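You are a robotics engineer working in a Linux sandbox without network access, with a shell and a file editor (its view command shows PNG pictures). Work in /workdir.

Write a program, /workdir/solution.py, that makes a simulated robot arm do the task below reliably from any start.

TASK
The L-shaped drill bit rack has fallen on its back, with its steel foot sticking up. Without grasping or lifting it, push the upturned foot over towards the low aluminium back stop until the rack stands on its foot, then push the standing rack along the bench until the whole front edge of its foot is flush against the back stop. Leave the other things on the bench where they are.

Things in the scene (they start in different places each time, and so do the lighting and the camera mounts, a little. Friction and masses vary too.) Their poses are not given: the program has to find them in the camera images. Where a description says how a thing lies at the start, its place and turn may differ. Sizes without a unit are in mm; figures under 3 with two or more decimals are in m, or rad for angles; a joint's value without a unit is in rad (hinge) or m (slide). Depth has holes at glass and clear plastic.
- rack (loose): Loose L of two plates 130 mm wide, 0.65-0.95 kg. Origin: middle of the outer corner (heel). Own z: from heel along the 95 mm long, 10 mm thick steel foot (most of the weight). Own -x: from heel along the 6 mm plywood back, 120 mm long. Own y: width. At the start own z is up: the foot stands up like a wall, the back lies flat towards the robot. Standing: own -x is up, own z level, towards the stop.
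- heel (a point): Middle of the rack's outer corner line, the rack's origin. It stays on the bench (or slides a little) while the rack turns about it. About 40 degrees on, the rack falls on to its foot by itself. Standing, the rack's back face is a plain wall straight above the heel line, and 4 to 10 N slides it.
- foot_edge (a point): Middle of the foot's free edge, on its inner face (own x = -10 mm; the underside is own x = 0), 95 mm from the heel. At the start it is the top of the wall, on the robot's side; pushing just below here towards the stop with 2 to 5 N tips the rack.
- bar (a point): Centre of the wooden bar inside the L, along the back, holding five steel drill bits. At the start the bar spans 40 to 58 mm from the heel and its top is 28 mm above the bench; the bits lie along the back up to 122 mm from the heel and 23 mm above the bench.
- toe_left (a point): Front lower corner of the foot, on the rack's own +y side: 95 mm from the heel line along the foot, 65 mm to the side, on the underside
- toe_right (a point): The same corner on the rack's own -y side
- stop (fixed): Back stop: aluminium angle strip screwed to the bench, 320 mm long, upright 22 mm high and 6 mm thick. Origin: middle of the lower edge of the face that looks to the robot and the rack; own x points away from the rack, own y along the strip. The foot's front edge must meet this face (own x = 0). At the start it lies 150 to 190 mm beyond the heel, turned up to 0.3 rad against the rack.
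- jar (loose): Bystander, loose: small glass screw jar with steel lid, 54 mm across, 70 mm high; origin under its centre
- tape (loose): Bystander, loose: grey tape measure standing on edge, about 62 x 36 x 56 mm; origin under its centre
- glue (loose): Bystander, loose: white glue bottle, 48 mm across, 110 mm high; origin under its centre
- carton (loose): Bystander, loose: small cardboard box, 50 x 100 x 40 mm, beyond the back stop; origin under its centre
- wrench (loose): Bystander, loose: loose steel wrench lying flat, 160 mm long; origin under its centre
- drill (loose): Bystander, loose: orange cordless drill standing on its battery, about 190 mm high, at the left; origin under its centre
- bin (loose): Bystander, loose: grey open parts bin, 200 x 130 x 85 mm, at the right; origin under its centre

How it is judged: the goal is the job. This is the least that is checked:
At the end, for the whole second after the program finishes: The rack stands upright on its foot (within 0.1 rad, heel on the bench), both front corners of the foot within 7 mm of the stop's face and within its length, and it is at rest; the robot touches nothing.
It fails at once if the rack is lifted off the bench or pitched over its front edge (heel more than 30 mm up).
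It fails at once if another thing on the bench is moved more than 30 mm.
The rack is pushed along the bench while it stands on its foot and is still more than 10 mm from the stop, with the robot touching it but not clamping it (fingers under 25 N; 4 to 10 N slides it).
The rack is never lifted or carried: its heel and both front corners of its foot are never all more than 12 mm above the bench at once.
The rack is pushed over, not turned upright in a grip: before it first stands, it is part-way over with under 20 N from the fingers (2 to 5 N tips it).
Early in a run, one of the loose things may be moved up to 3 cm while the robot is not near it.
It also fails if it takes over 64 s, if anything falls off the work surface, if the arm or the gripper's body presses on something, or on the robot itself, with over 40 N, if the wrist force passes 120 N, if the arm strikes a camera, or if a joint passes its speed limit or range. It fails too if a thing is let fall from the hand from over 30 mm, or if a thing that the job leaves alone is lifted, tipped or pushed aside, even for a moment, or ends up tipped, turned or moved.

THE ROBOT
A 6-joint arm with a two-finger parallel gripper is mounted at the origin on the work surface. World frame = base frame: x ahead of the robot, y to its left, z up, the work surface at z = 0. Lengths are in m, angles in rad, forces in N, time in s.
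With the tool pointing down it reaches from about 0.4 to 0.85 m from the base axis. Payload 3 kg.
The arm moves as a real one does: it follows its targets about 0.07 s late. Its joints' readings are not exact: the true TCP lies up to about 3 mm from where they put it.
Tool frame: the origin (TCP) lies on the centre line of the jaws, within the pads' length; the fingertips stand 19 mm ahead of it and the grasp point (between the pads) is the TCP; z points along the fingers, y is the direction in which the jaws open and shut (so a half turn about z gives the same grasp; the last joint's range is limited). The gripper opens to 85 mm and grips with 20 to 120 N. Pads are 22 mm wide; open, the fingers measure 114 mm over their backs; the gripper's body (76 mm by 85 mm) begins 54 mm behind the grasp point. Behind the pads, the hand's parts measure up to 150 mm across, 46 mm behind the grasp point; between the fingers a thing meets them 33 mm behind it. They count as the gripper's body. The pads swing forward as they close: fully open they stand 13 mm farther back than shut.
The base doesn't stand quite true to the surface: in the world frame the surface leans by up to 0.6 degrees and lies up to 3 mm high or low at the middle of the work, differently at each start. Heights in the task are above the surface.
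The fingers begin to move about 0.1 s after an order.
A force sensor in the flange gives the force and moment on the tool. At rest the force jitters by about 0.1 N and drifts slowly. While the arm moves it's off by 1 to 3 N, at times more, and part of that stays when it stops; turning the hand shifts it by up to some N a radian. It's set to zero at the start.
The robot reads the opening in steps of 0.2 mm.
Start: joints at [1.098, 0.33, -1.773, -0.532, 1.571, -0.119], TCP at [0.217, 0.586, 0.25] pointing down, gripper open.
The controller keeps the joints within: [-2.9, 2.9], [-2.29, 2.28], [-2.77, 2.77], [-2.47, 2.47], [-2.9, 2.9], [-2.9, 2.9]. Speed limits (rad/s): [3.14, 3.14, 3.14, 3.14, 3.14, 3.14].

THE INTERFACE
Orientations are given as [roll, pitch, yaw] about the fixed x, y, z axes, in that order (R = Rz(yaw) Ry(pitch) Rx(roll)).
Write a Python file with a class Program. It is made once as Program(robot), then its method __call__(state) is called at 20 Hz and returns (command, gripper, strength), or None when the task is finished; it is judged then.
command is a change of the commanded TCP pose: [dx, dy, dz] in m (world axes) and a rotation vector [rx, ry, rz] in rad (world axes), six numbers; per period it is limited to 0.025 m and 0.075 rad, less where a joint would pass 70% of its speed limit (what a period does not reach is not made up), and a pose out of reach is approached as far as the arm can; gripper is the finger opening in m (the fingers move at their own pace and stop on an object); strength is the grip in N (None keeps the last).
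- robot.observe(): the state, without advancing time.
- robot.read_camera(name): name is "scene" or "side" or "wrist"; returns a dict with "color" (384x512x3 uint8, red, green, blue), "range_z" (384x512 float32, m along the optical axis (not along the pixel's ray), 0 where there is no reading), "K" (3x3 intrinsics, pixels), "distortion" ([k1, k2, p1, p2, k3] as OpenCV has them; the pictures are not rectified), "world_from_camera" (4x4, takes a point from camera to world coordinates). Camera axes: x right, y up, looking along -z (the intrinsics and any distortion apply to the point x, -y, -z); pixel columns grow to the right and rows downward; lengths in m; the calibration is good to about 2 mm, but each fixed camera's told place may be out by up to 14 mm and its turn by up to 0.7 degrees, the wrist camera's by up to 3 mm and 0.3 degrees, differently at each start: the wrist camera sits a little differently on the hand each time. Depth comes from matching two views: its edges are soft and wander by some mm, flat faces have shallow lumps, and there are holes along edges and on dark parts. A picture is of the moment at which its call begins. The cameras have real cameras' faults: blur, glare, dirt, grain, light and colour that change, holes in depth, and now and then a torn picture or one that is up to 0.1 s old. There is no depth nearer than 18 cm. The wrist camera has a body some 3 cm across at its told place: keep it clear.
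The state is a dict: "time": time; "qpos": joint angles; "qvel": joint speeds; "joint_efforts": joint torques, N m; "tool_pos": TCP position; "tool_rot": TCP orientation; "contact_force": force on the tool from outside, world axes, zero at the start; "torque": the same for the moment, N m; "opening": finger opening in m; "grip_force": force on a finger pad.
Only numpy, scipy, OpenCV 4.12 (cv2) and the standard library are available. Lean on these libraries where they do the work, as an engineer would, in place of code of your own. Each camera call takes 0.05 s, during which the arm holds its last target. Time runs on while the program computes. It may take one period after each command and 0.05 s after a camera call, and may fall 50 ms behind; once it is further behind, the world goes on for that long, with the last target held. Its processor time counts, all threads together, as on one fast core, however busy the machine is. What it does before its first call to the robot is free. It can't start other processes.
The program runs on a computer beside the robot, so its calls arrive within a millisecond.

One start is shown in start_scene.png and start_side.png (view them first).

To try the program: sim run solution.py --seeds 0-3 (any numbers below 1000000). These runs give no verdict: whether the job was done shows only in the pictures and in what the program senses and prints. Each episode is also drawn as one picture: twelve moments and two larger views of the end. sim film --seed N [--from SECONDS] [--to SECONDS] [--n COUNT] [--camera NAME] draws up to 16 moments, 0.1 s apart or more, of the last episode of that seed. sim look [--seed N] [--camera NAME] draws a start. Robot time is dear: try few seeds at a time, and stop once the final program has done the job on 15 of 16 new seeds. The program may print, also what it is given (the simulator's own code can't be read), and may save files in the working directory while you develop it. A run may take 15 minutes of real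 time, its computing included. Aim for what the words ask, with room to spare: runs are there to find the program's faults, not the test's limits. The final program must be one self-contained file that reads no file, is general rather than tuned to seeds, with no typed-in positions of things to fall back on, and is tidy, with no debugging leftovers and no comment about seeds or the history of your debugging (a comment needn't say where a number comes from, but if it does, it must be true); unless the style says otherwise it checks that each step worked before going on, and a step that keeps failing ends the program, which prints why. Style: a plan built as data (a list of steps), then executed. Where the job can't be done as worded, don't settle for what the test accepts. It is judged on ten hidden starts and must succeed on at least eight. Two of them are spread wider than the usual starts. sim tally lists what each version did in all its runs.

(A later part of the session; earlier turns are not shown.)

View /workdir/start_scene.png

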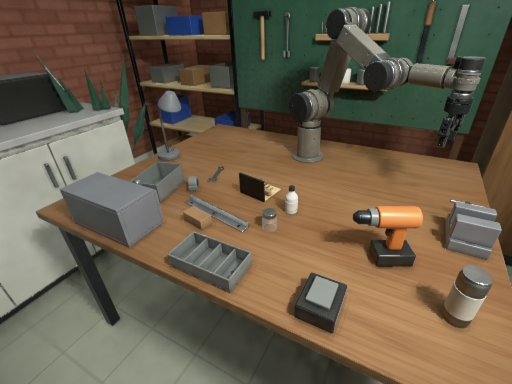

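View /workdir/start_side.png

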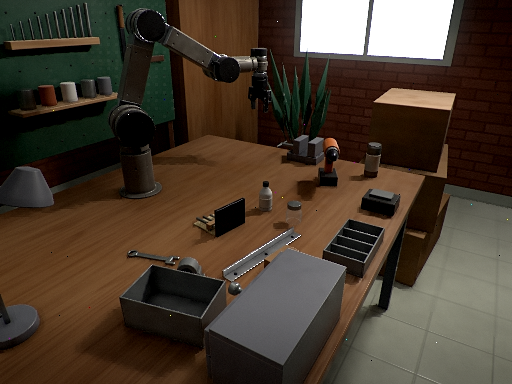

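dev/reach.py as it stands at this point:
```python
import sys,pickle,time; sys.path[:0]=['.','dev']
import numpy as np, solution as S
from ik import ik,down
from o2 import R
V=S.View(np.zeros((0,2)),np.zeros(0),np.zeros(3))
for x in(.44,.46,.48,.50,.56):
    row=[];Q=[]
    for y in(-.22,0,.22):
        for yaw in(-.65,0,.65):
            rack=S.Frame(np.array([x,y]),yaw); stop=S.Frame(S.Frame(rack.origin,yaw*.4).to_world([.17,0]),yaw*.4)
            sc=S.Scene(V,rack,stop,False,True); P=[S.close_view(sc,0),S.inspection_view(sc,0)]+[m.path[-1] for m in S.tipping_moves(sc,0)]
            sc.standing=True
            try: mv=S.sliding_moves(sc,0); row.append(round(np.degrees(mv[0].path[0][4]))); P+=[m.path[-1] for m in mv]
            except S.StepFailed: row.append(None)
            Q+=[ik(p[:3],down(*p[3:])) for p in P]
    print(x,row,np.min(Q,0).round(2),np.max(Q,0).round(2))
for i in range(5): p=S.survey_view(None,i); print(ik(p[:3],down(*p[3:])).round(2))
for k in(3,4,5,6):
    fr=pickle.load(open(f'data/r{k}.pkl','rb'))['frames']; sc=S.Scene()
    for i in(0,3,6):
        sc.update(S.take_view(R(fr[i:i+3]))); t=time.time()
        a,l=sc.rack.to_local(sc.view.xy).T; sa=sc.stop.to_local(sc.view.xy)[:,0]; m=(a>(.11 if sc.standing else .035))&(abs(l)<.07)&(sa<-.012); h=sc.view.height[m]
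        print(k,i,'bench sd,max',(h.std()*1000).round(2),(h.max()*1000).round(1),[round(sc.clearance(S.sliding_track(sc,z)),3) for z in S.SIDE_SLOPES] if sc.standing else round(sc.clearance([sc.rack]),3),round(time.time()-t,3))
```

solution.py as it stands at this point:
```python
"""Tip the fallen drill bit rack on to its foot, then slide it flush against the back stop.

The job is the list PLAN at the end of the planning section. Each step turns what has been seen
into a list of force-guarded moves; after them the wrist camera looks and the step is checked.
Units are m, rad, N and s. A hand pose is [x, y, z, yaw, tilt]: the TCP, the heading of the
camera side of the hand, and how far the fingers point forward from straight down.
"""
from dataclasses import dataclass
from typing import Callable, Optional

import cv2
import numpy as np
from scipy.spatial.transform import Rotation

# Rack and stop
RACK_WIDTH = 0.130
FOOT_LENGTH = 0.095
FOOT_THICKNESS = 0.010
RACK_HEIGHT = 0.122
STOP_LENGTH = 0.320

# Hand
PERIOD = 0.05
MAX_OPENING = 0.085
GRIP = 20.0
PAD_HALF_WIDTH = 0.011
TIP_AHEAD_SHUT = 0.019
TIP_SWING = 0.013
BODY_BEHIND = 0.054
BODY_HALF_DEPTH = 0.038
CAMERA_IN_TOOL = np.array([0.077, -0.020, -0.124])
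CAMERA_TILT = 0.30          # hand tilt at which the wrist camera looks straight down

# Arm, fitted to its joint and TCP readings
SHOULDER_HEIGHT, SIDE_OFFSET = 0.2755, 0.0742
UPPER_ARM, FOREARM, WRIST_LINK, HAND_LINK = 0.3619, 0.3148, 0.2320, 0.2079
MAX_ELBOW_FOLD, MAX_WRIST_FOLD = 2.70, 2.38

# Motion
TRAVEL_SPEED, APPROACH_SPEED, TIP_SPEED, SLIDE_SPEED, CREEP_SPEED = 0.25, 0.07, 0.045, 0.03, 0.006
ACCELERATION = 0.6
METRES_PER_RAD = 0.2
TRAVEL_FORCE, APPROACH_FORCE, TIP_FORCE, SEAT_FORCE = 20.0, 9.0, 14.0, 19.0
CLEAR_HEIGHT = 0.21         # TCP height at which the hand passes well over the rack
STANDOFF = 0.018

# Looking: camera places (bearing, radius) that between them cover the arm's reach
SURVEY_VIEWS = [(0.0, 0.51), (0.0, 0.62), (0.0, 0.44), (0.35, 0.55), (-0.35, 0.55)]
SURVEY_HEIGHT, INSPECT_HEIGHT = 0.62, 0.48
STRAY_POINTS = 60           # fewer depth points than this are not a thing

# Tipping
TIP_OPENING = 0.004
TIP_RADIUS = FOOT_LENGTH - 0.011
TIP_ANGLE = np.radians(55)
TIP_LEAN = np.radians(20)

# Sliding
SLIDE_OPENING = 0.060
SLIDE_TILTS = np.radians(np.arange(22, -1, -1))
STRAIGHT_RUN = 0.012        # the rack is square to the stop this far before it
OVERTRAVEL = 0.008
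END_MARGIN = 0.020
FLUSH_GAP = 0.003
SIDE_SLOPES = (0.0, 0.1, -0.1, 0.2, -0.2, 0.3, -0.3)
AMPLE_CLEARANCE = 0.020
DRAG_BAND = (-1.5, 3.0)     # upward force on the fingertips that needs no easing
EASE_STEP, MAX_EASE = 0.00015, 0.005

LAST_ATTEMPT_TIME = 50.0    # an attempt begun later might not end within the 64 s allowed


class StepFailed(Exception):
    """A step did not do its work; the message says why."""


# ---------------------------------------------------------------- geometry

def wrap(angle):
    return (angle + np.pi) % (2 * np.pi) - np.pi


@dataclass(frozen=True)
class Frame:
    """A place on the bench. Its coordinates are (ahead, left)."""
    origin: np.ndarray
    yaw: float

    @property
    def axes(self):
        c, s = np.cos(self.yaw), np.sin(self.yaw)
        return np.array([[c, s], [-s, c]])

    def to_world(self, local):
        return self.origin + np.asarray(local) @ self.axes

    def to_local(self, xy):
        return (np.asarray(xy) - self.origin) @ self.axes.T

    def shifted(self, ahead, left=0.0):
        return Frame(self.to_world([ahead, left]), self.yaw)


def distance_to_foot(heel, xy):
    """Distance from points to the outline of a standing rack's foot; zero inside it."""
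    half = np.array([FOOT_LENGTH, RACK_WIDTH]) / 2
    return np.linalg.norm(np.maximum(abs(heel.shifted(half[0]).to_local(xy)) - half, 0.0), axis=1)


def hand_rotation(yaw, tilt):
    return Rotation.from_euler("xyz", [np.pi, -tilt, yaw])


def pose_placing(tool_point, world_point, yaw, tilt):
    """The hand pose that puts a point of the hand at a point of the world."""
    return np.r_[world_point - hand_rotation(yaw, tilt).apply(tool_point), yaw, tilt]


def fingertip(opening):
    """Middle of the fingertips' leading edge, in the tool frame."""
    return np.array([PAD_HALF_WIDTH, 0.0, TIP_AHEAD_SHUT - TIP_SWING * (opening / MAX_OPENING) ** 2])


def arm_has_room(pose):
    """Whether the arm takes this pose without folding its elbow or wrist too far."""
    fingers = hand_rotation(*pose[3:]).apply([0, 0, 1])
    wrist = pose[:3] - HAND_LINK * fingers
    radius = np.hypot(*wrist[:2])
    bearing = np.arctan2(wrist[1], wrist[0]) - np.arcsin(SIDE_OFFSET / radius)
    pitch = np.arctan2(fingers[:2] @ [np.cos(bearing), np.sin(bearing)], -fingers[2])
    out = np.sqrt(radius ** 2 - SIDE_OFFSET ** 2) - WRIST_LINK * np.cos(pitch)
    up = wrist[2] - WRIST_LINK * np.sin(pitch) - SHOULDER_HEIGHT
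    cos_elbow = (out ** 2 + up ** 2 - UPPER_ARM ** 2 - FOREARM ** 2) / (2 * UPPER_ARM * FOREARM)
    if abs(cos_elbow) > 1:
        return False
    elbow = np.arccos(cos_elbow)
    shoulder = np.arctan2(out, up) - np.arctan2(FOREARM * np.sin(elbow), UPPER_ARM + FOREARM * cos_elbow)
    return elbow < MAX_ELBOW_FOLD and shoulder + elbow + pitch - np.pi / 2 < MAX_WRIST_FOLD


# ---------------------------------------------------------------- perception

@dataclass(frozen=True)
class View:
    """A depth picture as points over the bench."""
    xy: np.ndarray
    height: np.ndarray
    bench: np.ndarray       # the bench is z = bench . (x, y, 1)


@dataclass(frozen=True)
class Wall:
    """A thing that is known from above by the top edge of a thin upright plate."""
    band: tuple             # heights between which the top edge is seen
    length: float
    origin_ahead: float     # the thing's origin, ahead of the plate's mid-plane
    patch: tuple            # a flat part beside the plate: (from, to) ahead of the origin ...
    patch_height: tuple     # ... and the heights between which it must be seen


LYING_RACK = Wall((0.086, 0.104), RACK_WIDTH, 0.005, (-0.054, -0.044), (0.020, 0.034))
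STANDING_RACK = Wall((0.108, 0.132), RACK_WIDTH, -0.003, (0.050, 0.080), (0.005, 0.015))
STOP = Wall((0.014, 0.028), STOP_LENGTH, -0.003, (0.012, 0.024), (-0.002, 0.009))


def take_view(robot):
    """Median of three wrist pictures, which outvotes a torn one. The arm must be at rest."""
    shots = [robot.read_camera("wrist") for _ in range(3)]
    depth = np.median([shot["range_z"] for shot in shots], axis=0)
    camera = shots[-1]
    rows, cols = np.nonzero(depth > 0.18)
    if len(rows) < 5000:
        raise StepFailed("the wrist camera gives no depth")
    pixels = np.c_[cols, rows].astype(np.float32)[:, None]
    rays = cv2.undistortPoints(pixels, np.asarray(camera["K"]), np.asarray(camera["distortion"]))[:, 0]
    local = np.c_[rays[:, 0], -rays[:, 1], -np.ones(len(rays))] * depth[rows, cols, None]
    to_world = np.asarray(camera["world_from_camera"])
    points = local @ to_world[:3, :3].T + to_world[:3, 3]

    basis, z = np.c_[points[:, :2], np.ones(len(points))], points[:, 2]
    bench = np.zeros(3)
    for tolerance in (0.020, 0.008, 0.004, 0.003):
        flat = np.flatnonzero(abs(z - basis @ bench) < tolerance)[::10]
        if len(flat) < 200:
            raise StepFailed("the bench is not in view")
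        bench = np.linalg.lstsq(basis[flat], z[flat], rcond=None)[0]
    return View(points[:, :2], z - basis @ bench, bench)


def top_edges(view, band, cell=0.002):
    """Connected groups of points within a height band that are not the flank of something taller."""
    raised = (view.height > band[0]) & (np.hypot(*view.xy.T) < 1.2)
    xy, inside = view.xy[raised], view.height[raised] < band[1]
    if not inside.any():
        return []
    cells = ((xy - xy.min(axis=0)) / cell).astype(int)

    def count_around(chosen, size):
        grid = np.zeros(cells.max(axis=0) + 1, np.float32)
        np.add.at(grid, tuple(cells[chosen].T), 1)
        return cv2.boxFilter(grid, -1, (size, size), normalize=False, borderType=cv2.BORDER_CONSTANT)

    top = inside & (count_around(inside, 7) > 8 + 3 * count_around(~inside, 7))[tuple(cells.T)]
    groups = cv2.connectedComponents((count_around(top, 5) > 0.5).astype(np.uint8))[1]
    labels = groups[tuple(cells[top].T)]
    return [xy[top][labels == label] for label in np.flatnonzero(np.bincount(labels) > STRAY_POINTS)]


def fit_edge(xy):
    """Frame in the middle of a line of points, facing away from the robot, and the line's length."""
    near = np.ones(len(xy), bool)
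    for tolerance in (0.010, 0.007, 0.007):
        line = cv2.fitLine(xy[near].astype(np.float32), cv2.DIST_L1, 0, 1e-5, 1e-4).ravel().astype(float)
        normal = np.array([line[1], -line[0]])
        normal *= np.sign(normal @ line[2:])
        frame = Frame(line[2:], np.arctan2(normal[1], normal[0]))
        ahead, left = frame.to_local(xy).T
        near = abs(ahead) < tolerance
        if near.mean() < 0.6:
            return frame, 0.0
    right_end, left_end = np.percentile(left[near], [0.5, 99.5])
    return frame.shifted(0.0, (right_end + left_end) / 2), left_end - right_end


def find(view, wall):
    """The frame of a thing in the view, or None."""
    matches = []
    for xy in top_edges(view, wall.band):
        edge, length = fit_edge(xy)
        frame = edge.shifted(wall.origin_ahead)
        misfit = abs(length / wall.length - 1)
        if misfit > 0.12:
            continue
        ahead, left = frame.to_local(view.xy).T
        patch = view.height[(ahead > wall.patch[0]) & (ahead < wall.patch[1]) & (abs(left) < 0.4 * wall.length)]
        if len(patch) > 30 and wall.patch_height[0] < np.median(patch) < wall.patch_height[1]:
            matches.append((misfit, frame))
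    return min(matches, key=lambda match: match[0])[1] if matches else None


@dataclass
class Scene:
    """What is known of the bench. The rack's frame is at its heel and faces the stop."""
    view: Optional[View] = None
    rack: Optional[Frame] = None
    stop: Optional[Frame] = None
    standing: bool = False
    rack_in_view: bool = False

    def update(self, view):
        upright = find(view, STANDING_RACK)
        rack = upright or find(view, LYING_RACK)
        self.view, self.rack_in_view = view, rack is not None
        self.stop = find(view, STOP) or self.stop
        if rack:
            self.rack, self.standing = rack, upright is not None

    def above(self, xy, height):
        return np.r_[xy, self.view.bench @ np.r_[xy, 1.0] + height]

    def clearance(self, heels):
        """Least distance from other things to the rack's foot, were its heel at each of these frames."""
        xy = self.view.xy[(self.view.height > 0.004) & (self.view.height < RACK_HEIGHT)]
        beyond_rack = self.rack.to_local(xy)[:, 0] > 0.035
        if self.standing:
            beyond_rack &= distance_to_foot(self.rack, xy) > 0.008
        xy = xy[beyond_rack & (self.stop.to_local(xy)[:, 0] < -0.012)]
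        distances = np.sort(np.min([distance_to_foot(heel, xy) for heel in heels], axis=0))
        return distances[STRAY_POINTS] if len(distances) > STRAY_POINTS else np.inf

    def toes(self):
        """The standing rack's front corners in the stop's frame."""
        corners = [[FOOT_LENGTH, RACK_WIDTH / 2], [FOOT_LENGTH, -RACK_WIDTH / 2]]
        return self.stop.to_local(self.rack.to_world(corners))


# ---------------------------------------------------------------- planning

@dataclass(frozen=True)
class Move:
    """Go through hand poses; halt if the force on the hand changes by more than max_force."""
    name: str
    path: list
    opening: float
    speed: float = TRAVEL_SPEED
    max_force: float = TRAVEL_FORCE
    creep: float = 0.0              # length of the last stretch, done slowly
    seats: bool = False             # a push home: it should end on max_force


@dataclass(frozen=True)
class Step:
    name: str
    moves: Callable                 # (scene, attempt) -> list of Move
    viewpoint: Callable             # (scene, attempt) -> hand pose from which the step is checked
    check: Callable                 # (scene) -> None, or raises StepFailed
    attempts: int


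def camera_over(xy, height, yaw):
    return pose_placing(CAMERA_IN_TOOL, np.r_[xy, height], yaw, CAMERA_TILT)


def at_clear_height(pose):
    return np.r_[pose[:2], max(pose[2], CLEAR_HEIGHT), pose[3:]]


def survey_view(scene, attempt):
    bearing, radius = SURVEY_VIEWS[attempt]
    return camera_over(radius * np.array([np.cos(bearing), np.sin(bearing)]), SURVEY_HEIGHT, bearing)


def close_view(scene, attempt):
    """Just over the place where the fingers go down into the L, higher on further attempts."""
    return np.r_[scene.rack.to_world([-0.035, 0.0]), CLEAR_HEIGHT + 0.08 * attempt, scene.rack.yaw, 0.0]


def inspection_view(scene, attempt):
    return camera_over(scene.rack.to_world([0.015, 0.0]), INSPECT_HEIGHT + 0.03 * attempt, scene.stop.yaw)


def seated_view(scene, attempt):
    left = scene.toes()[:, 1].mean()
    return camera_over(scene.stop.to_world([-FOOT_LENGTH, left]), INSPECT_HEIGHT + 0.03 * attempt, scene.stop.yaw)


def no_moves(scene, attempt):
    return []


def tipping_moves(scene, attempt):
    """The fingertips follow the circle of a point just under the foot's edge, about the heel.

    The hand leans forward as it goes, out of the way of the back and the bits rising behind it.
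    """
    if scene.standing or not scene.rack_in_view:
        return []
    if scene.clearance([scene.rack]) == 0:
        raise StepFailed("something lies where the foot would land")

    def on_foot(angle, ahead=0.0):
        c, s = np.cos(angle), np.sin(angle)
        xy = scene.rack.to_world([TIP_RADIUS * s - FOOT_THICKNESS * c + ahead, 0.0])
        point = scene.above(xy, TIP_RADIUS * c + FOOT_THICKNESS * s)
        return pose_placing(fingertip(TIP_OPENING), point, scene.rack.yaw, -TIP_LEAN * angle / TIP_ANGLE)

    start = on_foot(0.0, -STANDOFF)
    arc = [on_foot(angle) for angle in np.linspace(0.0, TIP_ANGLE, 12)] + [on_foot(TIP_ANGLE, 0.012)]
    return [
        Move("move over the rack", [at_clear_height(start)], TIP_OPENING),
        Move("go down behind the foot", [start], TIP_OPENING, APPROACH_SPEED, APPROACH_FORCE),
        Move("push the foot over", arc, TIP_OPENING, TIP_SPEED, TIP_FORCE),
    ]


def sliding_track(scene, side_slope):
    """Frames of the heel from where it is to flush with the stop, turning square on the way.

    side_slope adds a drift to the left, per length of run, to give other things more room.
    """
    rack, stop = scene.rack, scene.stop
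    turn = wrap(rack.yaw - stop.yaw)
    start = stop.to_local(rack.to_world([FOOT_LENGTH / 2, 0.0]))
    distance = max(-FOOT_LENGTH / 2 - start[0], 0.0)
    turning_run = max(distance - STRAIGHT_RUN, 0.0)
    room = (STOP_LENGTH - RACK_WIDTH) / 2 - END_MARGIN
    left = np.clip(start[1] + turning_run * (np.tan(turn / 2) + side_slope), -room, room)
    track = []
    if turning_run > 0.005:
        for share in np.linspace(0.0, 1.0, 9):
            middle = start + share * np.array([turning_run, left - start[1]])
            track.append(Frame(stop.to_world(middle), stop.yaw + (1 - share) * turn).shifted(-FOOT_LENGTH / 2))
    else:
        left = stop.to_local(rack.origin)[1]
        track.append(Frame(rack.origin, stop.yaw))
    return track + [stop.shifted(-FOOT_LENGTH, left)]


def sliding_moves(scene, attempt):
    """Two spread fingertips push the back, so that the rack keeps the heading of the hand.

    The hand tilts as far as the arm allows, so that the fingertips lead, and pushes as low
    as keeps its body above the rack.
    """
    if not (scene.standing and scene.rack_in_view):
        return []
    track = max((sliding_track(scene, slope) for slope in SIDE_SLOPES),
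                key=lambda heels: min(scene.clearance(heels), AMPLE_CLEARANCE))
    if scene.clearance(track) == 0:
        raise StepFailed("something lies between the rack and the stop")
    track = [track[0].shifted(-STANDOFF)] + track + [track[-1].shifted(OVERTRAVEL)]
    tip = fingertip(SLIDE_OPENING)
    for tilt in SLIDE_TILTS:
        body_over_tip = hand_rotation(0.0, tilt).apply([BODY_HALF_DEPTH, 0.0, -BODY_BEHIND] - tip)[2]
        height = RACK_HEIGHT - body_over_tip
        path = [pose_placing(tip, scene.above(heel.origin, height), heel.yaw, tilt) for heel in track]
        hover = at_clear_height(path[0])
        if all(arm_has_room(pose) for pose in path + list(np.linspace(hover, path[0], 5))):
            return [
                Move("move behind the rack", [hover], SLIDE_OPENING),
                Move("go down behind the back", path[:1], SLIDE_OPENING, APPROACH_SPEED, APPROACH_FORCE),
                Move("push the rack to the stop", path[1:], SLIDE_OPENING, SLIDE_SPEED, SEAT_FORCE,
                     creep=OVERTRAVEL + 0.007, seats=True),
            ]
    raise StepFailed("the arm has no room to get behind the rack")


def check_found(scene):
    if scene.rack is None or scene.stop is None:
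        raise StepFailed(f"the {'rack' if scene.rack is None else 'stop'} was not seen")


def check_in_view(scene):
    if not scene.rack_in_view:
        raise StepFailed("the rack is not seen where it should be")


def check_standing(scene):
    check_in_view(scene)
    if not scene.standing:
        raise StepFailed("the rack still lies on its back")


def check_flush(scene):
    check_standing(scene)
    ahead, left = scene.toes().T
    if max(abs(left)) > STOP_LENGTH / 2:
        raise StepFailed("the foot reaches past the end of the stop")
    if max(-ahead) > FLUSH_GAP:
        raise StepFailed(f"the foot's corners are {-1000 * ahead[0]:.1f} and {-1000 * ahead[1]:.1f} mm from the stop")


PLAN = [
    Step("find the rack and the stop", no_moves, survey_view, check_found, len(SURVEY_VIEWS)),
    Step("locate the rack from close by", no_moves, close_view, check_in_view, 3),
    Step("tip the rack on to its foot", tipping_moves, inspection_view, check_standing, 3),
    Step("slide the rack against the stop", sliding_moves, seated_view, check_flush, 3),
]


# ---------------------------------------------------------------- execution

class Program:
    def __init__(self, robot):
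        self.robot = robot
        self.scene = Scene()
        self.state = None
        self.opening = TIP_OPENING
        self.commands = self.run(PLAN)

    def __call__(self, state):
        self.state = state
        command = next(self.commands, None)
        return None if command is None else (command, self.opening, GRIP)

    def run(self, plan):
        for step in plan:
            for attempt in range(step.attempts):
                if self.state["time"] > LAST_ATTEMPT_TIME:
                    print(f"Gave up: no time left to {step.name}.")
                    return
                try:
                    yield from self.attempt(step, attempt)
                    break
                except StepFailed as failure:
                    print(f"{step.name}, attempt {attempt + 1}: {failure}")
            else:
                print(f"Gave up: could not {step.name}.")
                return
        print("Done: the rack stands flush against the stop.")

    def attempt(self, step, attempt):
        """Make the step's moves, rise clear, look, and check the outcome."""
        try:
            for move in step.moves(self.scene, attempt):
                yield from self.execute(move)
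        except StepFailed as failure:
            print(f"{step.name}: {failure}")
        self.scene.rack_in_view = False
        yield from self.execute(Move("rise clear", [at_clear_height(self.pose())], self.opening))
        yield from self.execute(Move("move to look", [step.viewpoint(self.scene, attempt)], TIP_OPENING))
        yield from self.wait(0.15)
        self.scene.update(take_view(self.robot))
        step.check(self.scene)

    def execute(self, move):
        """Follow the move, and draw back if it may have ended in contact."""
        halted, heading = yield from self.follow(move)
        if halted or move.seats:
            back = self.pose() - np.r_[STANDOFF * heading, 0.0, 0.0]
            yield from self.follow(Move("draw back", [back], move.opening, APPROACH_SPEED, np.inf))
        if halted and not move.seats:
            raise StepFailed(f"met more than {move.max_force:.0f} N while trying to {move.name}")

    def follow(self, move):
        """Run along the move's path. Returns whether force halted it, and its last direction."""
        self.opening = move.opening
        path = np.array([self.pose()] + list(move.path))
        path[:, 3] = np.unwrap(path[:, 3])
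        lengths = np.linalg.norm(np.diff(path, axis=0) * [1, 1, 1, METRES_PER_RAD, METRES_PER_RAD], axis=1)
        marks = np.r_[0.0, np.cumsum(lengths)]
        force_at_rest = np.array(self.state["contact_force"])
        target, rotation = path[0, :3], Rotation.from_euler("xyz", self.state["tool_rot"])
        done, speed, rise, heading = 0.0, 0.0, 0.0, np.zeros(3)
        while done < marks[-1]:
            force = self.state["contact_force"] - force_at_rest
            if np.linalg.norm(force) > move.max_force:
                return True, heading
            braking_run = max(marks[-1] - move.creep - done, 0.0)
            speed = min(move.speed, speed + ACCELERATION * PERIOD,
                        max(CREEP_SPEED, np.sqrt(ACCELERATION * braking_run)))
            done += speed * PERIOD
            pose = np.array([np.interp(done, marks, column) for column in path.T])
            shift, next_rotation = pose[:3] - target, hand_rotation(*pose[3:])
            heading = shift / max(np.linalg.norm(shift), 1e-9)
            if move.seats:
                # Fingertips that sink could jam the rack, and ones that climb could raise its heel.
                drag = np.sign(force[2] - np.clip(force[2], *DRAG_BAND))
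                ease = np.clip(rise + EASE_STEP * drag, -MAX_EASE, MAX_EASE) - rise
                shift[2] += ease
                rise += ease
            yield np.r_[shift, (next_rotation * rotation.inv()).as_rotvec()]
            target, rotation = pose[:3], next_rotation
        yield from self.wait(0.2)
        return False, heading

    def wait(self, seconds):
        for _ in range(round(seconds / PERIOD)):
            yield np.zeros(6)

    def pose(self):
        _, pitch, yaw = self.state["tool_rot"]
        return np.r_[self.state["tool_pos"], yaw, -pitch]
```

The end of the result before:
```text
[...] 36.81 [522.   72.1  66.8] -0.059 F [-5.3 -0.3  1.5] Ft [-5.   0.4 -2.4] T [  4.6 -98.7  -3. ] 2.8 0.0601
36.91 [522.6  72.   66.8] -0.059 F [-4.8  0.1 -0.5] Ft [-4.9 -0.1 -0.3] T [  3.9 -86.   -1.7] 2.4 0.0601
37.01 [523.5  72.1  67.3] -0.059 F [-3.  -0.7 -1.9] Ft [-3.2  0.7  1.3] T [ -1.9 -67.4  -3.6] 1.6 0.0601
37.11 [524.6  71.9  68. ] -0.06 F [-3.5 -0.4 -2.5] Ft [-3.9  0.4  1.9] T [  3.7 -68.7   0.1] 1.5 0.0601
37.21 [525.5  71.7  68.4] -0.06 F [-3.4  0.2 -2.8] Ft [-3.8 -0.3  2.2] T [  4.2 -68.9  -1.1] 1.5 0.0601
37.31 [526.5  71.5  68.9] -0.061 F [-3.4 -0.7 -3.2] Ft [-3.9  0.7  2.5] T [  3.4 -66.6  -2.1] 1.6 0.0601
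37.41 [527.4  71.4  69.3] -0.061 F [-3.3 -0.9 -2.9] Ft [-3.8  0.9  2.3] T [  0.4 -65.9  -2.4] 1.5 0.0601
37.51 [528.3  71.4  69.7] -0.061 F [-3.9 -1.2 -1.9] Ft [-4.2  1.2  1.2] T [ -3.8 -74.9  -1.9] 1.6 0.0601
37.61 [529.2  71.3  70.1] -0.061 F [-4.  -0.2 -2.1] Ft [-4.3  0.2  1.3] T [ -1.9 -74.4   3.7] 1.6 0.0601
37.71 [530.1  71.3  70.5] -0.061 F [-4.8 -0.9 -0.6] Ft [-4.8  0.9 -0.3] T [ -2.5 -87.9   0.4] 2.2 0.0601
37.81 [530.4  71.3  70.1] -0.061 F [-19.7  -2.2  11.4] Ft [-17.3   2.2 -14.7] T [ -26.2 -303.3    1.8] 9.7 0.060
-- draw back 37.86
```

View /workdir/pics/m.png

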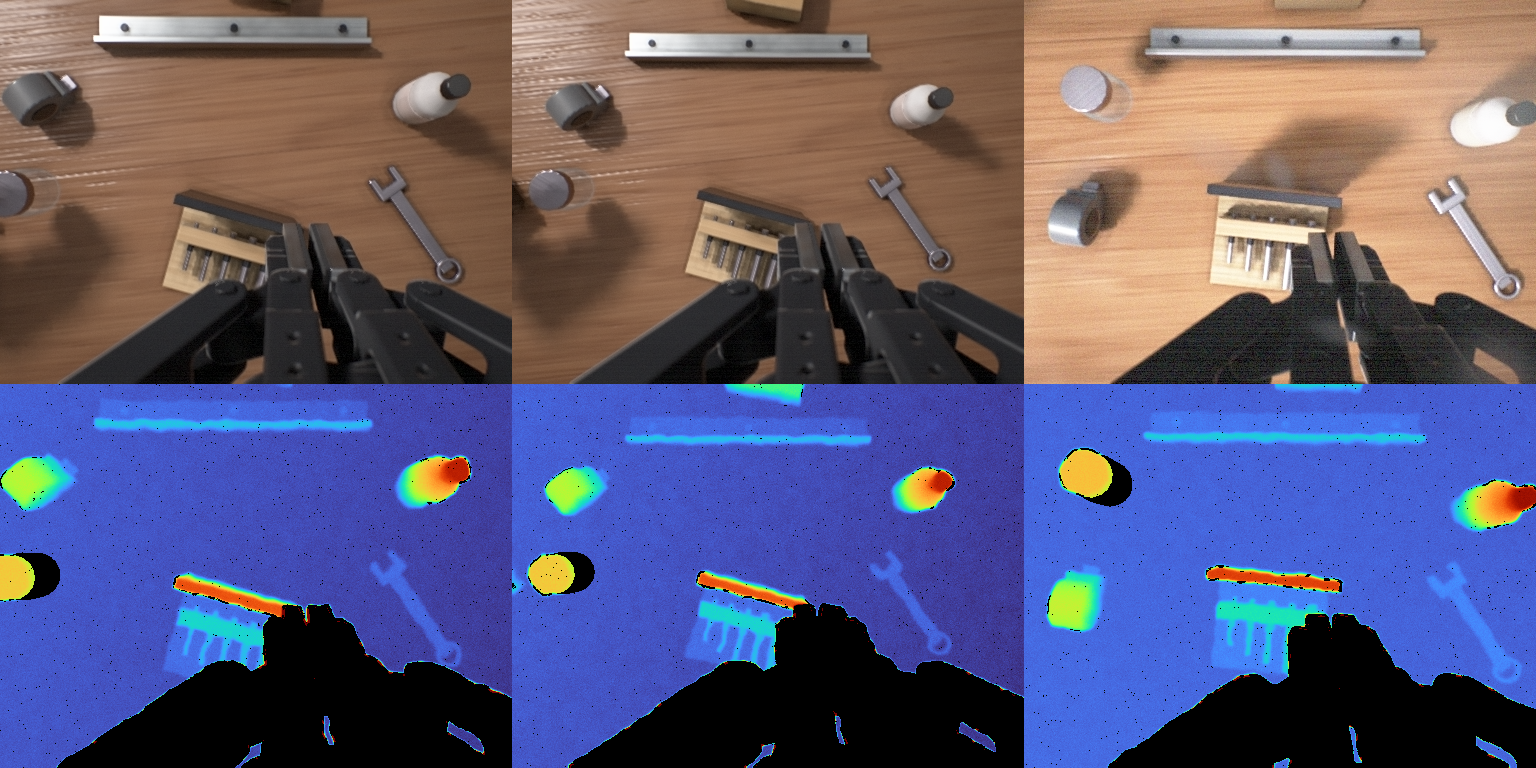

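```bash
cd /workdir; python3 - <<'E'
s=open('solution.py').read()
def rep(a,b):
    global s
    assert s.count(a)==1,a
    s=s.replace(a,b)
rep("0.25, 0.07, 0.045, 0.03, 0.006","0.25, 0.04, 0.045, 0.03, 0.006")
rep("0.62, 0.48","0.62, 0.52")
rep("FLUSH_GAP = 0.003","FLUSH_GAP = 0.002")
rep("EASE_STEP, MAX_EASE = 0.00015, 0.005","EASE_PER_NEWTON, MAX_EASE = 0.0001, 0.005")
rep("LAST_ATTEMPT_TIME = 50.0 ","LAST_ATTEMPT_TIME = 48.0 ")
rep('''                drag = np.sign(force[2] - np.clip(force[2], *DRAG_BAND))
                ease = np.clip(rise + EASE_STEP * drag,''','''                drag = force[2] - np.clip(force[2], *DRAG_BAND)
                ease = np.clip(rise + EASE_PER_NEWTON * drag,''')
old=s[s.index("def close_view"):s.index("def no_moves")]
rep(old,'''def close_view(scene, attempt):
    """Just over the place where the fingers go down into the L, higher on further attempts."""
    return np.r_[scene.rack.to_world([-0.035, 0.0]), CLEAR_HEIGHT + 0.08 * attempt, scene.rack.yaw, 0.0]


def view_over(heel, attempt):
    """Over a heel; higher and further back on further attempts, in case the fingers hid the rack."""
    return camera_over(heel.to_world([-0.02 * attempt, 0.0]), INSPECT_HEIGHT + 0.03 * attempt, heel.yaw)


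def tipped_view(scene, attempt):
    return view_over(Frame(scene.rack.origin, scene.stop.yaw), attempt)


def seated_view(scene, attempt):
    """Where the heel should be, or midway there if the last push did not get it home."""
    ahead, left = scene.stop.to_local(scene.rack.origin)
    heel = scene.stop.shifted((ahead - FOOT_LENGTH) / 2 if attempt else -FOOT_LENGTH, left)
    return view_over(heel, attempt)


''')
rep("tipping_moves, inspection_view,","tipping_moves, tipped_view,")
rep("seated_view, check_flush, 3)","seated_view, check_flush, 4)")
open('solution.py','w').write(s)
E
cat solution.py dev/faultB.py dev/harness_tail.py > dev/fB.py; sim run dev/fB.py --seeds 5
```

```text
seed 5: ran (50.26 s, 0.11 s of it while the program computed)
  peaks (forces smoothed over 0.04 s; joint_speed as a share of its limit): {'wrist_N': 37.54, 'joint_speed': 0.39}
  printed:
      t=4.0 rack (0.4967,0.1421,-0.379) seen=True st=False stop (0.6833,0.1340,-0.109) 
      t=6.6 rack (0.4948,0.1426,-0.386) seen=True st=False stop (0.6833,0.1340,-0.109) 
      go down behind the foot: halted=True Fmed=1.3 Fmax=32.4 tilt=-0 short=12.6 q3,q4=[-2.33 -1.15]
    tip the rack on to its foot: met more than 9 N while trying to go down behind the foot
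      t=13.2 rack (0.4955,0.1428,-0.380) seen=True st=False stop (0.6823,0.1337,-0.105) 
    tip the rack on to its foot, attempt 1: the rack still lies on its back
      go down behind the foot: halted=False Fmed=0.9 Fmax=1.9 tilt=-0 short=0.4 q3,q4=[-2.4  -1.23]
      push the foot over: halted=False Fmed=2.0 Fmax=4.8 tilt=-20 short=0.3 q3,q4=[-2.4  -1.23]
      t=24.3 rack (0.4976,0.1421,-0.380) seen=True st=True stop (0.6821,0.1328,-0.105) [[-75.4, 26.7], [-110.7, -98.4]]
      planned left -0.0101
      go down behind the back: halted=False Fmed=0.9 Fmax=2.1 tilt=22 short=1.3 q3,q4=[-2.53 -2.17]
      push the rack to the stop: halted=False Fmed=6.2 Fmax=8.1 tilt=22 short=1.0 q3,q4=[-2.46 -2.17]
      t=37.6 rack (0.5773,0.1306,-0.116) seen=True st=True stop (0.6826,0.1333,-0.110) [[-9.1, 50.1], [-9.8, -79.9]]
    slide the rack against the stop, attempt 1: the foot's corners are 9.1 and 9.8 mm from the stop
      planned left -0.0143
      go down behind the back: halted=False Fmed=1.1 Fmax=2.1 tilt=22 short=3.0 q3,q4=[-2.34 -2.05]
      push the rack to the stop: halted=True Fmed=3.2 Fmax=19.5 tilt=22 short=9.5 q3,q4=[-2.27 -2.05]
      t=48.8 rack (0.5865,0.1286,-0.099) seen=True st=True stop (0.6828,0.1343,-0.109) [[-0.8, 49.8], [0.5, -80.2]]
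    Done: the rack stands flush against the stop.
    log 9
seed 5 drawn, picture: /workdir/pics/film_10_5.png
1 run
```

```bash
cd /workdir; python3 - <<'E'
s=open('solution.py').read()
def rep(a,b):
    global s
    assert s.count(a)==1,a
    s=s.replace(a,b)
rep('''        print("Done: the rack stands flush against the stop.")''','''        print(f"Done: the rack stands against the stop; {describe_gaps(self.scene)}.")''')
rep('''        raise StepFailed(f"the foot's corners are {-1000 * ahead[0]:.1f} and {-1000 * ahead[1]:.1f} mm from the stop")''','''        raise StepFailed(describe_gaps(scene))''')
rep('''def check_found(scene):''','''def describe_gaps(scene):
    left, right = -1000 * scene.toes()[:, 0]
    return f"the gaps at the foot's corners measure {left:.1f} and {right:.1f} mm"


def check_found(scene):''')
rep('''    """Over a heel; higher''','''    """Over a heel; higher''')
rep('''    """Where the heel should be, or midway there if the last push did not get it home."""''','''    """Over where the heel should be; on further attempts, midway from where it was last seen."""''')
rep('''    """The hand pose that puts''','''    """The hand pose that puts''')
rep('''class Wall:''','''class Wall:''')
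rep('''def fit_edge(xy):
    """Frame in the middle of a line of points, facing away from the robot, and the line's length."""''','''def fit_edge(xy):
    """Frame in the middle of a line of points, facing away from the robot, and the line's length.

    The length is zero if the points do not form a line.
    """''')
rep("STANDOFF = 0.018\n","STANDOFF = 0.018            # between the fingertips and the rack before and after a push\n")
rep("OVERTRAVEL = 0.008\nEND_MARGIN = 0.020\n","OVERTRAVEL = 0.008          # the push may go this far past flush in search of contact\nEND_MARGIN = 0.020          # from the foot's corners to the ends of the stop\n")
open('solution.py','w').write(s)
E
cat solution.py; python3 -m pyflakes solution.py 2>&1 | head; python3 dev/reach.py 2>&1 | head -3
```

```text
"""Tip the fallen drill bit rack on to its foot, then slide it flush against the back stop.

The job is the list PLAN at the end of the planning section. Each step turns what has been seen
into a list of force-guarded moves; after them the wrist camera looks and the step is checked.
Units are m, rad, N and s. A hand pose is [x, y, z, yaw, tilt]: the TCP, the heading of the
camera side of the hand, and how far the fingers point forward from straight down.
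"""
from dataclasses import dataclass
from typing import Callable, Optional

import cv2
import numpy as np
from scipy.spatial.transform import Rotation

# Rack and stop
RACK_WIDTH = 0.130
FOOT_LENGTH = 0.095
FOOT_THICKNESS = 0.010
RACK_HEIGHT = 0.122
STOP_LENGTH = 0.320

# Hand
PERIOD = 0.05
MAX_OPENING = 0.085
GRIP = 20.0
PAD_HALF_WIDTH = 0.011
TIP_AHEAD_SHUT = 0.019
TIP_SWING = 0.013
BODY_BEHIND = 0.054
BODY_HALF_DEPTH = 0.038
CAMERA_IN_TOOL = np.array([0.077, -0.020, -0.124])
CAMERA_TILT = 0.30          # hand tilt at which the wrist camera looks straight down

# Arm, fitted to its joint and TCP readings
SHOULDER_HEIGHT, SIDE_OFFSET = 0.2755, 0.0742
UPPER_ARM, FOREARM, WRIST_LINK, HAND_LINK = 0.3619, 0.3148, 0.2320, 0.2079
MAX_ELBOW_FOLD, MAX_WRIST_FOLD = 2.70, 2.38

# Motion
TRAVEL_SPEED, APPROACH_SPEED, TIP_SPEED, SLIDE_SPEED, CREEP_SPEED = 0.25, 0.04, 0.045, 0.03, 0.006
ACCELERATION = 0.6
METRES_PER_RAD = 0.2
TRAVEL_FORCE, APPROACH_FORCE, TIP_FORCE, SEAT_FORCE = 20.0, 9.0, 14.0, 19.0
CLEAR_HEIGHT = 0.21         # TCP height at which the hand passes well over the rack
STANDOFF = 0.018            # between the fingertips and the rack before and after a push

# Looking: camera places (bearing, radius) that between them cover the arm's reach
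SURVEY_VIEWS = [(0.0, 0.51), (0.0, 0.62), (0.0, 0.44), (0.35, 0.55), (-0.35, 0.55)]
SURVEY_HEIGHT, INSPECT_HEIGHT = 0.62, 0.52
STRAY_POINTS = 60           # fewer depth points than this are not a thing

# Tipping
TIP_OPENING = 0.004
TIP_RADIUS = FOOT_LENGTH - 0.011
TIP_ANGLE = np.radians(55)
TIP_LEAN = np.radians(20)

# Sliding
SLIDE_OPENING = 0.060
SLIDE_TILTS = np.radians(np.arange(22, -1, -1))
STRAIGHT_RUN = 0.012        # the rack is square to the stop this far before it
OVERTRAVEL = 0.008          # the push may go this far past flush in search of contact
END_MARGIN = 0.020          # from the foot's corners to the ends of the stop
FLUSH_GAP = 0.002
SIDE_SLOPES = (0.0, 0.1, -0.1, 0.2, -0.2, 0.3, -0.3)
AMPLE_CLEARANCE = 0.020
DRAG_BAND = (-1.5, 3.0)     # upward force on the fingertips that needs no easing
EASE_PER_NEWTON, MAX_EASE = 0.0001, 0.005

LAST_ATTEMPT_TIME = 48.0    # an attempt begun later might not end within the 64 s allowed


class StepFailed(Exception):
    """A step did not do its work; the message says why."""


# ---------------------------------------------------------------- geometry

def wrap(angle):
    return (angle + np.pi) % (2 * np.pi) - np.pi


@dataclass(frozen=True)
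class Frame:
    """A place on the bench. Its coordinates are (ahead, left)."""
    origin: np.ndarray
    yaw: float

    @property
    def axes(self):
        c, s = np.cos(self.yaw), np.sin(self.yaw)
        return np.array([[c, s], [-s, c]])

    def to_world(self, local):
        return self.origin + np.asarray(local) @ self.axes

    def to_local(self, xy):
        return (np.asarray(xy) - self.origin) @ self.axes.T

    def shifted(self, ahead, left=0.0):
        return Frame(self.to_world([ahead, left]), self.yaw)


def distance_to_foot(heel, xy):
    """Distance from points to the outline of a standing rack's foot; zero inside it."""
    half = np.array([FOOT_LENGTH, RACK_WIDTH]) / 2
    return np.linalg.norm(np.maximum(abs(heel.shifted(half[0]).to_local(xy)) - half, 0.0), axis=1)


def hand_rotation(yaw, tilt):
    return Rotation.from_euler("xyz", [np.pi, -tilt, yaw])


def pose_placing(tool_point, world_point, yaw, tilt):
    """The hand pose that puts a point of the hand at a point of the world."""
    return np.r_[world_point - hand_rotation(yaw, tilt).apply(tool_point), yaw, tilt]


def fingertip(opening):
    """Middle of the fingertips' leading edge, in the tool frame."""
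    return np.array([PAD_HALF_WIDTH, 0.0, TIP_AHEAD_SHUT - TIP_SWING * (opening / MAX_OPENING) ** 2])


def arm_has_room(pose):
    """Whether the arm takes this pose without folding its elbow or wrist too far."""
    fingers = hand_rotation(*pose[3:]).apply([0, 0, 1])
    wrist = pose[:3] - HAND_LINK * fingers
    radius = np.hypot(*wrist[:2])
    bearing = np.arctan2(wrist[1], wrist[0]) - np.arcsin(SIDE_OFFSET / radius)
    pitch = np.arctan2(fingers[:2] @ [np.cos(bearing), np.sin(bearing)], -fingers[2])
    out = np.sqrt(radius ** 2 - SIDE_OFFSET ** 2) - WRIST_LINK * np.cos(pitch)
    up = wrist[2] - WRIST_LINK * np.sin(pitch) - SHOULDER_HEIGHT
    cos_elbow = (out ** 2 + up ** 2 - UPPER_ARM ** 2 - FOREARM ** 2) / (2 * UPPER_ARM * FOREARM)
    if abs(cos_elbow) > 1:
        return False
    elbow = np.arccos(cos_elbow)
    shoulder = np.arctan2(out, up) - np.arctan2(FOREARM * np.sin(elbow), UPPER_ARM + FOREARM * cos_elbow)
    return elbow < MAX_ELBOW_FOLD and shoulder + elbow + pitch - np.pi / 2 < MAX_WRIST_FOLD


# ---------------------------------------------------------------- perception

@dataclass(frozen=True)
class View:
    """A depth picture as points over the bench."""
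    xy: np.ndarray
    height: np.ndarray
    bench: np.ndarray       # the bench is z = bench . (x, y, 1)


@dataclass(frozen=True)
class Wall:
    """A thing that is known from above by the top edge of a thin upright plate."""
    band: tuple             # heights between which the top edge is seen
    length: float
    origin_ahead: float     # the thing's origin, ahead of the plate's mid-plane
    patch: tuple            # a flat part beside the plate: (from, to) ahead of the origin ...
    patch_height: tuple     # ... and the heights between which it must be seen


LYING_RACK = Wall((0.086, 0.104), RACK_WIDTH, 0.005, (-0.054, -0.044), (0.020, 0.034))
STANDING_RACK = Wall((0.108, 0.132), RACK_WIDTH, -0.003, (0.050, 0.080), (0.005, 0.015))
STOP = Wall((0.014, 0.028), STOP_LENGTH, -0.003, (0.012, 0.024), (-0.002, 0.009))


def take_view(robot):
    """Median of three wrist pictures, which outvotes a torn one. The arm must be at rest."""
    shots = [robot.read_camera("wrist") for _ in range(3)]
    depth = np.median([shot["range_z"] for shot in shots], axis=0)
    camera = shots[-1]
    rows, cols = np.nonzero(depth > 0.18)
    if len(rows) < 5000:
        raise StepFailed("the wrist camera gives no depth")
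    pixels = np.c_[cols, rows].astype(np.float32)[:, None]
    rays = cv2.undistortPoints(pixels, np.asarray(camera["K"]), np.asarray(camera["distortion"]))[:, 0]
    local = np.c_[rays[:, 0], -rays[:, 1], -np.ones(len(rays))] * depth[rows, cols, None]
    to_world = np.asarray(camera["world_from_camera"])
    points = local @ to_world[:3, :3].T + to_world[:3, 3]

    basis, z = np.c_[points[:, :2], np.ones(len(points))], points[:, 2]
    bench = np.zeros(3)
    for tolerance in (0.020, 0.008, 0.004, 0.003):
        flat = np.flatnonzero(abs(z - basis @ bench) < tolerance)[::10]
        if len(flat) < 200:
            raise StepFailed("the bench is not in view")
        bench = np.linalg.lstsq(basis[flat], z[flat], rcond=None)[0]
    return View(points[:, :2], z - basis @ bench, bench)


def top_edges(view, band, cell=0.002):
    """Connected groups of points within a height band that are not the flank of something taller."""
    raised = (view.height > band[0]) & (np.hypot(*view.xy.T) < 1.2)
    xy, inside = view.xy[raised], view.height[raised] < band[1]
    if not inside.any():
        return []
    cells = ((xy - xy.min(axis=0)) / cell).astype(int)

    def count_around(chosen, size):
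        grid = np.zeros(cells.max(axis=0) + 1, np.float32)
        np.add.at(grid, tuple(cells[chosen].T), 1)
        return cv2.boxFilter(grid, -1, (size, size), normalize=False, borderType=cv2.BORDER_CONSTANT)

    top = inside & (count_around(inside, 7) > 8 + 3 * count_around(~inside, 7))[tuple(cells.T)]
    groups = cv2.connectedComponents((count_around(top, 5) > 0.5).astype(np.uint8))[1]
    labels = groups[tuple(cells[top].T)]
    return [xy[top][labels == label] for label in np.flatnonzero(np.bincount(labels) > STRAY_POINTS)]


def fit_edge(xy):
    """Frame in the middle of a line of points, facing away from the robot, and the line's length.

    The length is zero if the points do not form a line.
    """
    near = np.ones(len(xy), bool)
    for tolerance in (0.010, 0.007, 0.007):
        line = cv2.fitLine(xy[near].astype(np.float32), cv2.DIST_L1, 0, 1e-5, 1e-4).ravel().astype(float)
        normal = np.array([line[1], -line[0]])
        normal *= np.sign(normal @ line[2:])
        frame = Frame(line[2:], np.arctan2(normal[1], normal[0]))
        ahead, left = frame.to_local(xy).T
        near = abs(ahead) < tolerance
        if near.mean() < 0.6:
            return frame, 0.0
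    right_end, left_end = np.percentile(left[near], [0.5, 99.5])
    return frame.shifted(0.0, (right_end + left_end) / 2), left_end - right_end


def find(view, wall):
    """The frame of a thing in the view, or None."""
    matches = []
    for xy in top_edges(view, wall.band):
        edge, length = fit_edge(xy)
        frame = edge.shifted(wall.origin_ahead)
        misfit = abs(length / wall.length - 1)
        if misfit > 0.12:
            continue
        ahead, left = frame.to_local(view.xy).T
        patch = view.height[(ahead > wall.patch[0]) & (ahead < wall.patch[1]) & (abs(left) < 0.4 * wall.length)]
        if len(patch) > 30 and wall.patch_height[0] < np.median(patch) < wall.patch_height[1]:
            matches.append((misfit, frame))
    return min(matches, key=lambda match: match[0])[1] if matches else None


@dataclass
class Scene:
    """What is known of the bench. The rack's frame is at its heel and faces the stop."""
    view: Optional[View] = None
    rack: Optional[Frame] = None
    stop: Optional[Frame] = None
    standing: bool = False
    rack_in_view: bool = False

    def update(self, view):
        upright = find(view, STANDING_RACK)
        rack = upright or find(view, LYING_RACK)
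        self.view, self.rack_in_view = view, rack is not None
        self.stop = find(view, STOP) or self.stop
        if rack:
            self.rack, self.standing = rack, upright is not None

    def above(self, xy, height):
        return np.r_[xy, self.view.bench @ np.r_[xy, 1.0] + height]

    def clearance(self, heels):
        """Least distance from other things to the rack's foot, were its heel at each of these frames."""
        xy = self.view.xy[(self.view.height > 0.004) & (self.view.height < RACK_HEIGHT)]
        beyond_rack = self.rack.to_local(xy)[:, 0] > 0.035
        if self.standing:
            beyond_rack &= distance_to_foot(self.rack, xy) > 0.008
        xy = xy[beyond_rack & (self.stop.to_local(xy)[:, 0] < -0.012)]
        distances = np.sort(np.min([distance_to_foot(heel, xy) for heel in heels], axis=0))
        return distances[STRAY_POINTS] if len(distances) > STRAY_POINTS else np.inf

    def toes(self):
        """The standing rack's front corners in the stop's frame."""
        corners = [[FOOT_LENGTH, RACK_WIDTH / 2], [FOOT_LENGTH, -RACK_WIDTH / 2]]
        return self.stop.to_local(self.rack.to_world(corners))


# ---------------------------------------------------------------- planning

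@dataclass(frozen=True)
class Move:
    """Go through hand poses; halt if the force on the hand changes by more than max_force."""
    name: str
    path: list
    opening: float
    speed: float = TRAVEL_SPEED
    max_force: float = TRAVEL_FORCE
    creep: float = 0.0              # length of the last stretch, done slowly
    seats: bool = False             # a push home: it should end on max_force


@dataclass(frozen=True)
class Step:
    name: str
    moves: Callable                 # (scene, attempt) -> list of Move
    viewpoint: Callable             # (scene, attempt) -> hand pose from which the step is checked
    check: Callable                 # (scene) -> None, or raises StepFailed
    attempts: int


def camera_over(xy, height, yaw):
    return pose_placing(CAMERA_IN_TOOL, np.r_[xy, height], yaw, CAMERA_TILT)


def at_clear_height(pose):
    return np.r_[pose[:2], max(pose[2], CLEAR_HEIGHT), pose[3:]]


def survey_view(scene, attempt):
    bearing, radius = SURVEY_VIEWS[attempt]
    return camera_over(radius * np.array([np.cos(bearing), np.sin(bearing)]), SURVEY_HEIGHT, bearing)


def close_view(scene, attempt):
    """Just over the place where the fingers go down into the L, higher on further attempts."""
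    return np.r_[scene.rack.to_world([-0.035, 0.0]), CLEAR_HEIGHT + 0.08 * attempt, scene.rack.yaw, 0.0]


def view_over(heel, attempt):
    """Over a heel; higher and further back on further attempts, in case the fingers hid the rack."""
    return camera_over(heel.to_world([-0.02 * attempt, 0.0]), INSPECT_HEIGHT + 0.03 * attempt, heel.yaw)


def tipped_view(scene, attempt):
    return view_over(Frame(scene.rack.origin, scene.stop.yaw), attempt)


def seated_view(scene, attempt):
    """Over where the heel should be; on further attempts, midway from where it was last seen."""
    ahead, left = scene.stop.to_local(scene.rack.origin)
    heel = scene.stop.shifted((ahead - FOOT_LENGTH) / 2 if attempt else -FOOT_LENGTH, left)
    return view_over(heel, attempt)


def no_moves(scene, attempt):
    return []


def tipping_moves(scene, attempt):
    """The fingertips follow the circle of a point just under the foot's edge, about the heel.

    The hand leans forward as it goes, out of the way of the back and the bits rising behind it.
    """
    if scene.standing or not scene.rack_in_view:
        return []
    if scene.clearance([scene.rack]) == 0:
        raise StepFailed("something lies where the foot would land")

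    def on_foot(angle, ahead=0.0):
        c, s = np.cos(angle), np.sin(angle)
        xy = scene.rack.to_world([TIP_RADIUS * s - FOOT_THICKNESS * c + ahead, 0.0])
        point = scene.above(xy, TIP_RADIUS * c + FOOT_THICKNESS * s)
        return pose_placing(fingertip(TIP_OPENING), point, scene.rack.yaw, -TIP_LEAN * angle / TIP_ANGLE)

    start = on_foot(0.0, -STANDOFF)
    arc = [on_foot(angle) for angle in np.linspace(0.0, TIP_ANGLE, 12)] + [on_foot(TIP_ANGLE, 0.012)]
    return [
        Move("move over the rack", [at_clear_height(start)], TIP_OPENING),
        Move("go down behind the foot", [start], TIP_OPENING, APPROACH_SPEED, APPROACH_FORCE),
        Move("push the foot over", arc, TIP_OPENING, TIP_SPEED, TIP_FORCE),
    ]


def sliding_track(scene, side_slope):
    """Frames of the heel from where it is to flush with the stop, turning square on the way.

    side_slope adds a drift to the left, per length of run, to give other things more room.
    """
    rack, stop = scene.rack, scene.stop
    turn = wrap(rack.yaw - stop.yaw)
    start = stop.to_local(rack.to_world([FOOT_LENGTH / 2, 0.0]))
    distance = max(-FOOT_LENGTH / 2 - start[0], 0.0)
    turning_run = max(distance - STRAIGHT_RUN, 0.0)
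    room = (STOP_LENGTH - RACK_WIDTH) / 2 - END_MARGIN
    left = np.clip(start[1] + turning_run * (np.tan(turn / 2) + side_slope), -room, room)
    track = []
    if turning_run > 0.005:
        for share in np.linspace(0.0, 1.0, 9):
            middle = start + share * np.array([turning_run, left - start[1]])
            track.append(Frame(stop.to_world(middle), stop.yaw + (1 - share) * turn).shifted(-FOOT_LENGTH / 2))
    else:
        left = stop.to_local(rack.origin)[1]
        track.append(Frame(rack.origin, stop.yaw))
    return track + [stop.shifted(-FOOT_LENGTH, left)]


def sliding_moves(scene, attempt):
    """Two spread fingertips push the back, so that the rack keeps the heading of the hand.

    The hand tilts as far as the arm allows, so that the fingertips lead, and pushes as low
    as keeps its body above the rack.
    """
    if not (scene.standing and scene.rack_in_view):
        return []
    track = max((sliding_track(scene, slope) for slope in SIDE_SLOPES),
                key=lambda heels: min(scene.clearance(heels), AMPLE_CLEARANCE))
    if scene.clearance(track) == 0:
        raise StepFailed("something lies between the rack and the stop")
    track = [track[0].shifted(-STANDOFF)] + track + [track[-1].shifted(OVERTRAVEL)]
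    tip = fingertip(SLIDE_OPENING)
    for tilt in SLIDE_TILTS:
        body_over_tip = hand_rotation(0.0, tilt).apply([BODY_HALF_DEPTH, 0.0, -BODY_BEHIND] - tip)[2]
        height = RACK_HEIGHT - body_over_tip
        path = [pose_placing(tip, scene.above(heel.origin, height), heel.yaw, tilt) for heel in track]
        hover = at_clear_height(path[0])
        if all(arm_has_room(pose) for pose in path + list(np.linspace(hover, path[0], 5))):
            return [
                Move("move behind the rack", [hover], SLIDE_OPENING),
                Move("go down behind the back", path[:1], SLIDE_OPENING, APPROACH_SPEED, APPROACH_FORCE),
                Move("push the rack to the stop", path[1:], SLIDE_OPENING, SLIDE_SPEED, SEAT_FORCE,
                     creep=OVERTRAVEL + 0.007, seats=True),
            ]
    raise StepFailed("the arm has no room to get behind the rack")


def describe_gaps(scene):
    left, right = -1000 * scene.toes()[:, 0]
    return f"the gaps at the foot's corners measure {left:.1f} and {right:.1f} mm"


def check_found(scene):
    if scene.rack is None or scene.stop is None:
        raise StepFailed(f"the {'rack' if scene.rack is None else 'stop'} was not seen")


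def check_in_view(scene):
    if not scene.rack_in_view:
        raise StepFailed("the rack is not seen where it should be")


def check_standing(scene):
    check_in_view(scene)
    if not scene.standing:
        raise StepFailed("the rack still lies on its back")


def check_flush(scene):
    check_standing(scene)
    ahead, left = scene.toes().T
    if max(abs(left)) > STOP_LENGTH / 2:
        raise StepFailed("the foot reaches past the end of the stop")
    if max(-ahead) > FLUSH_GAP:
        raise StepFailed(describe_gaps(scene))


PLAN = [
    Step("find the rack and the stop", no_moves, survey_view, check_found, len(SURVEY_VIEWS)),
    Step("locate the rack from close by", no_moves, close_view, check_in_view, 3),
    Step("tip the rack on to its foot", tipping_moves, tipped_view, check_standing, 3),
    Step("slide the rack against the stop", sliding_moves, seated_view, check_flush, 4),
]


# ---------------------------------------------------------------- execution

class Program:
    def __init__(self, robot):
        self.robot = robot
        self.scene = Scene()
        self.state = None
        self.opening = TIP_OPENING
        self.commands = self.run(PLAN)

    def __call__(self, state):
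        self.state = state
        command = next(self.commands, None)
        return None if command is None else (command, self.opening, GRIP)

    def run(self, plan):
        for step in plan:
            for attempt in range(step.attempts):
                if self.state["time"] > LAST_ATTEMPT_TIME:
                    print(f"Gave up: no time left to {step.name}.")
                    return
                try:
                    yield from self.attempt(step, attempt)
                    break
                except StepFailed as failure:
                    print(f"{step.name}, attempt {attempt + 1}: {failure}")
            else:
                print(f"Gave up: could not {step.name}.")
                return
        print(f"Done: the rack stands against the stop; {describe_gaps(self.scene)}.")

    def attempt(self, step, attempt):
        """Make the step's moves, rise clear, look, and check the outcome."""
        try:
            for move in step.moves(self.scene, attempt):
                yield from self.execute(move)
        except StepFailed as failure:
            print(f"{step.name}: {failure}")
        self.scene.rack_in_view = False
        yield from self.execute(Move("rise clear", [at_clear_height(self.pose())], self.opening))
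        yield from self.execute(Move("move to look", [step.viewpoint(self.scene, attempt)], TIP_OPENING))
        yield from self.wait(0.15)
        self.scene.update(take_view(self.robot))
        step.check(self.scene)

    def execute(self, move):
        """Follow the move, and draw back if it may have ended in contact."""
        halted, heading = yield from self.follow(move)
        if halted or move.seats:
            back = self.pose() - np.r_[STANDOFF * heading, 0.0, 0.0]
            yield from self.follow(Move("draw back", [back], move.opening, APPROACH_SPEED, np.inf))
        if halted and not move.seats:
            raise StepFailed(f"met more than {move.max_force:.0f} N while trying to {move.name}")

    def follow(self, move):
        """Run along the move's path. Returns whether force halted it, and its last direction."""
        self.opening = move.opening
        path = np.array([self.pose()] + list(move.path))
        path[:, 3] = np.unwrap(path[:, 3])
        lengths = np.linalg.norm(np.diff(path, axis=0) * [1, 1, 1, METRES_PER_RAD, METRES_PER_RAD], axis=1)
        marks = np.r_[0.0, np.cumsum(lengths)]
        force_at_rest = np.array(self.state["contact_force"])
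        target, rotation = path[0, :3], Rotation.from_euler("xyz", self.state["tool_rot"])
        done, speed, rise, heading = 0.0, 0.0, 0.0, np.zeros(3)
        while done < marks[-1]:
            force = self.state["contact_force"] - force_at_rest
            if np.linalg.norm(force) > move.max_force:
                return True, heading
            braking_run = max(marks[-1] - move.creep - done, 0.0)
            speed = min(move.speed, speed + ACCELERATION * PERIOD,
                        max(CREEP_SPEED, np.sqrt(ACCELERATION * braking_run)))
            done += speed * PERIOD
            pose = np.array([np.interp(done, marks, column) for column in path.T])
            shift, next_rotation = pose[:3] - target, hand_rotation(*pose[3:])
            heading = shift / max(np.linalg.norm(shift), 1e-9)
            if move.seats:
                # Fingertips that sink could jam the rack, and ones that climb could raise its heel.
                drag = force[2] - np.clip(force[2], *DRAG_BAND)
                ease = np.clip(rise + EASE_PER_NEWTON * drag, -MAX_EASE, MAX_EASE) - rise
                shift[2] += ease
                rise += ease
            yield np.r_[shift, (next_rotation * rotation.inv()).as_rotvec()]
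            target, rotation = pose[:3], next_rotation
        yield from self.wait(0.2)
        return False, heading

    def wait(self, seconds):
        for _ in range(round(seconds / PERIOD)):
            yield np.zeros(6)

    def pose(self):
        _, pitch, yaw = self.state["tool_rot"]
        return np.r_[self.state["tool_pos"], yaw, -pitch]
Traceback (most recent call last):
  File "/workdir/dev/reach.py", line 11, in <module>
    sc=S.Scene(V,rack,stop,False,True); P=[S.close_view(sc,0),S.inspection_view(sc,0)]+[m.path[-1] for m in S.tipping_moves(sc,0)]
```

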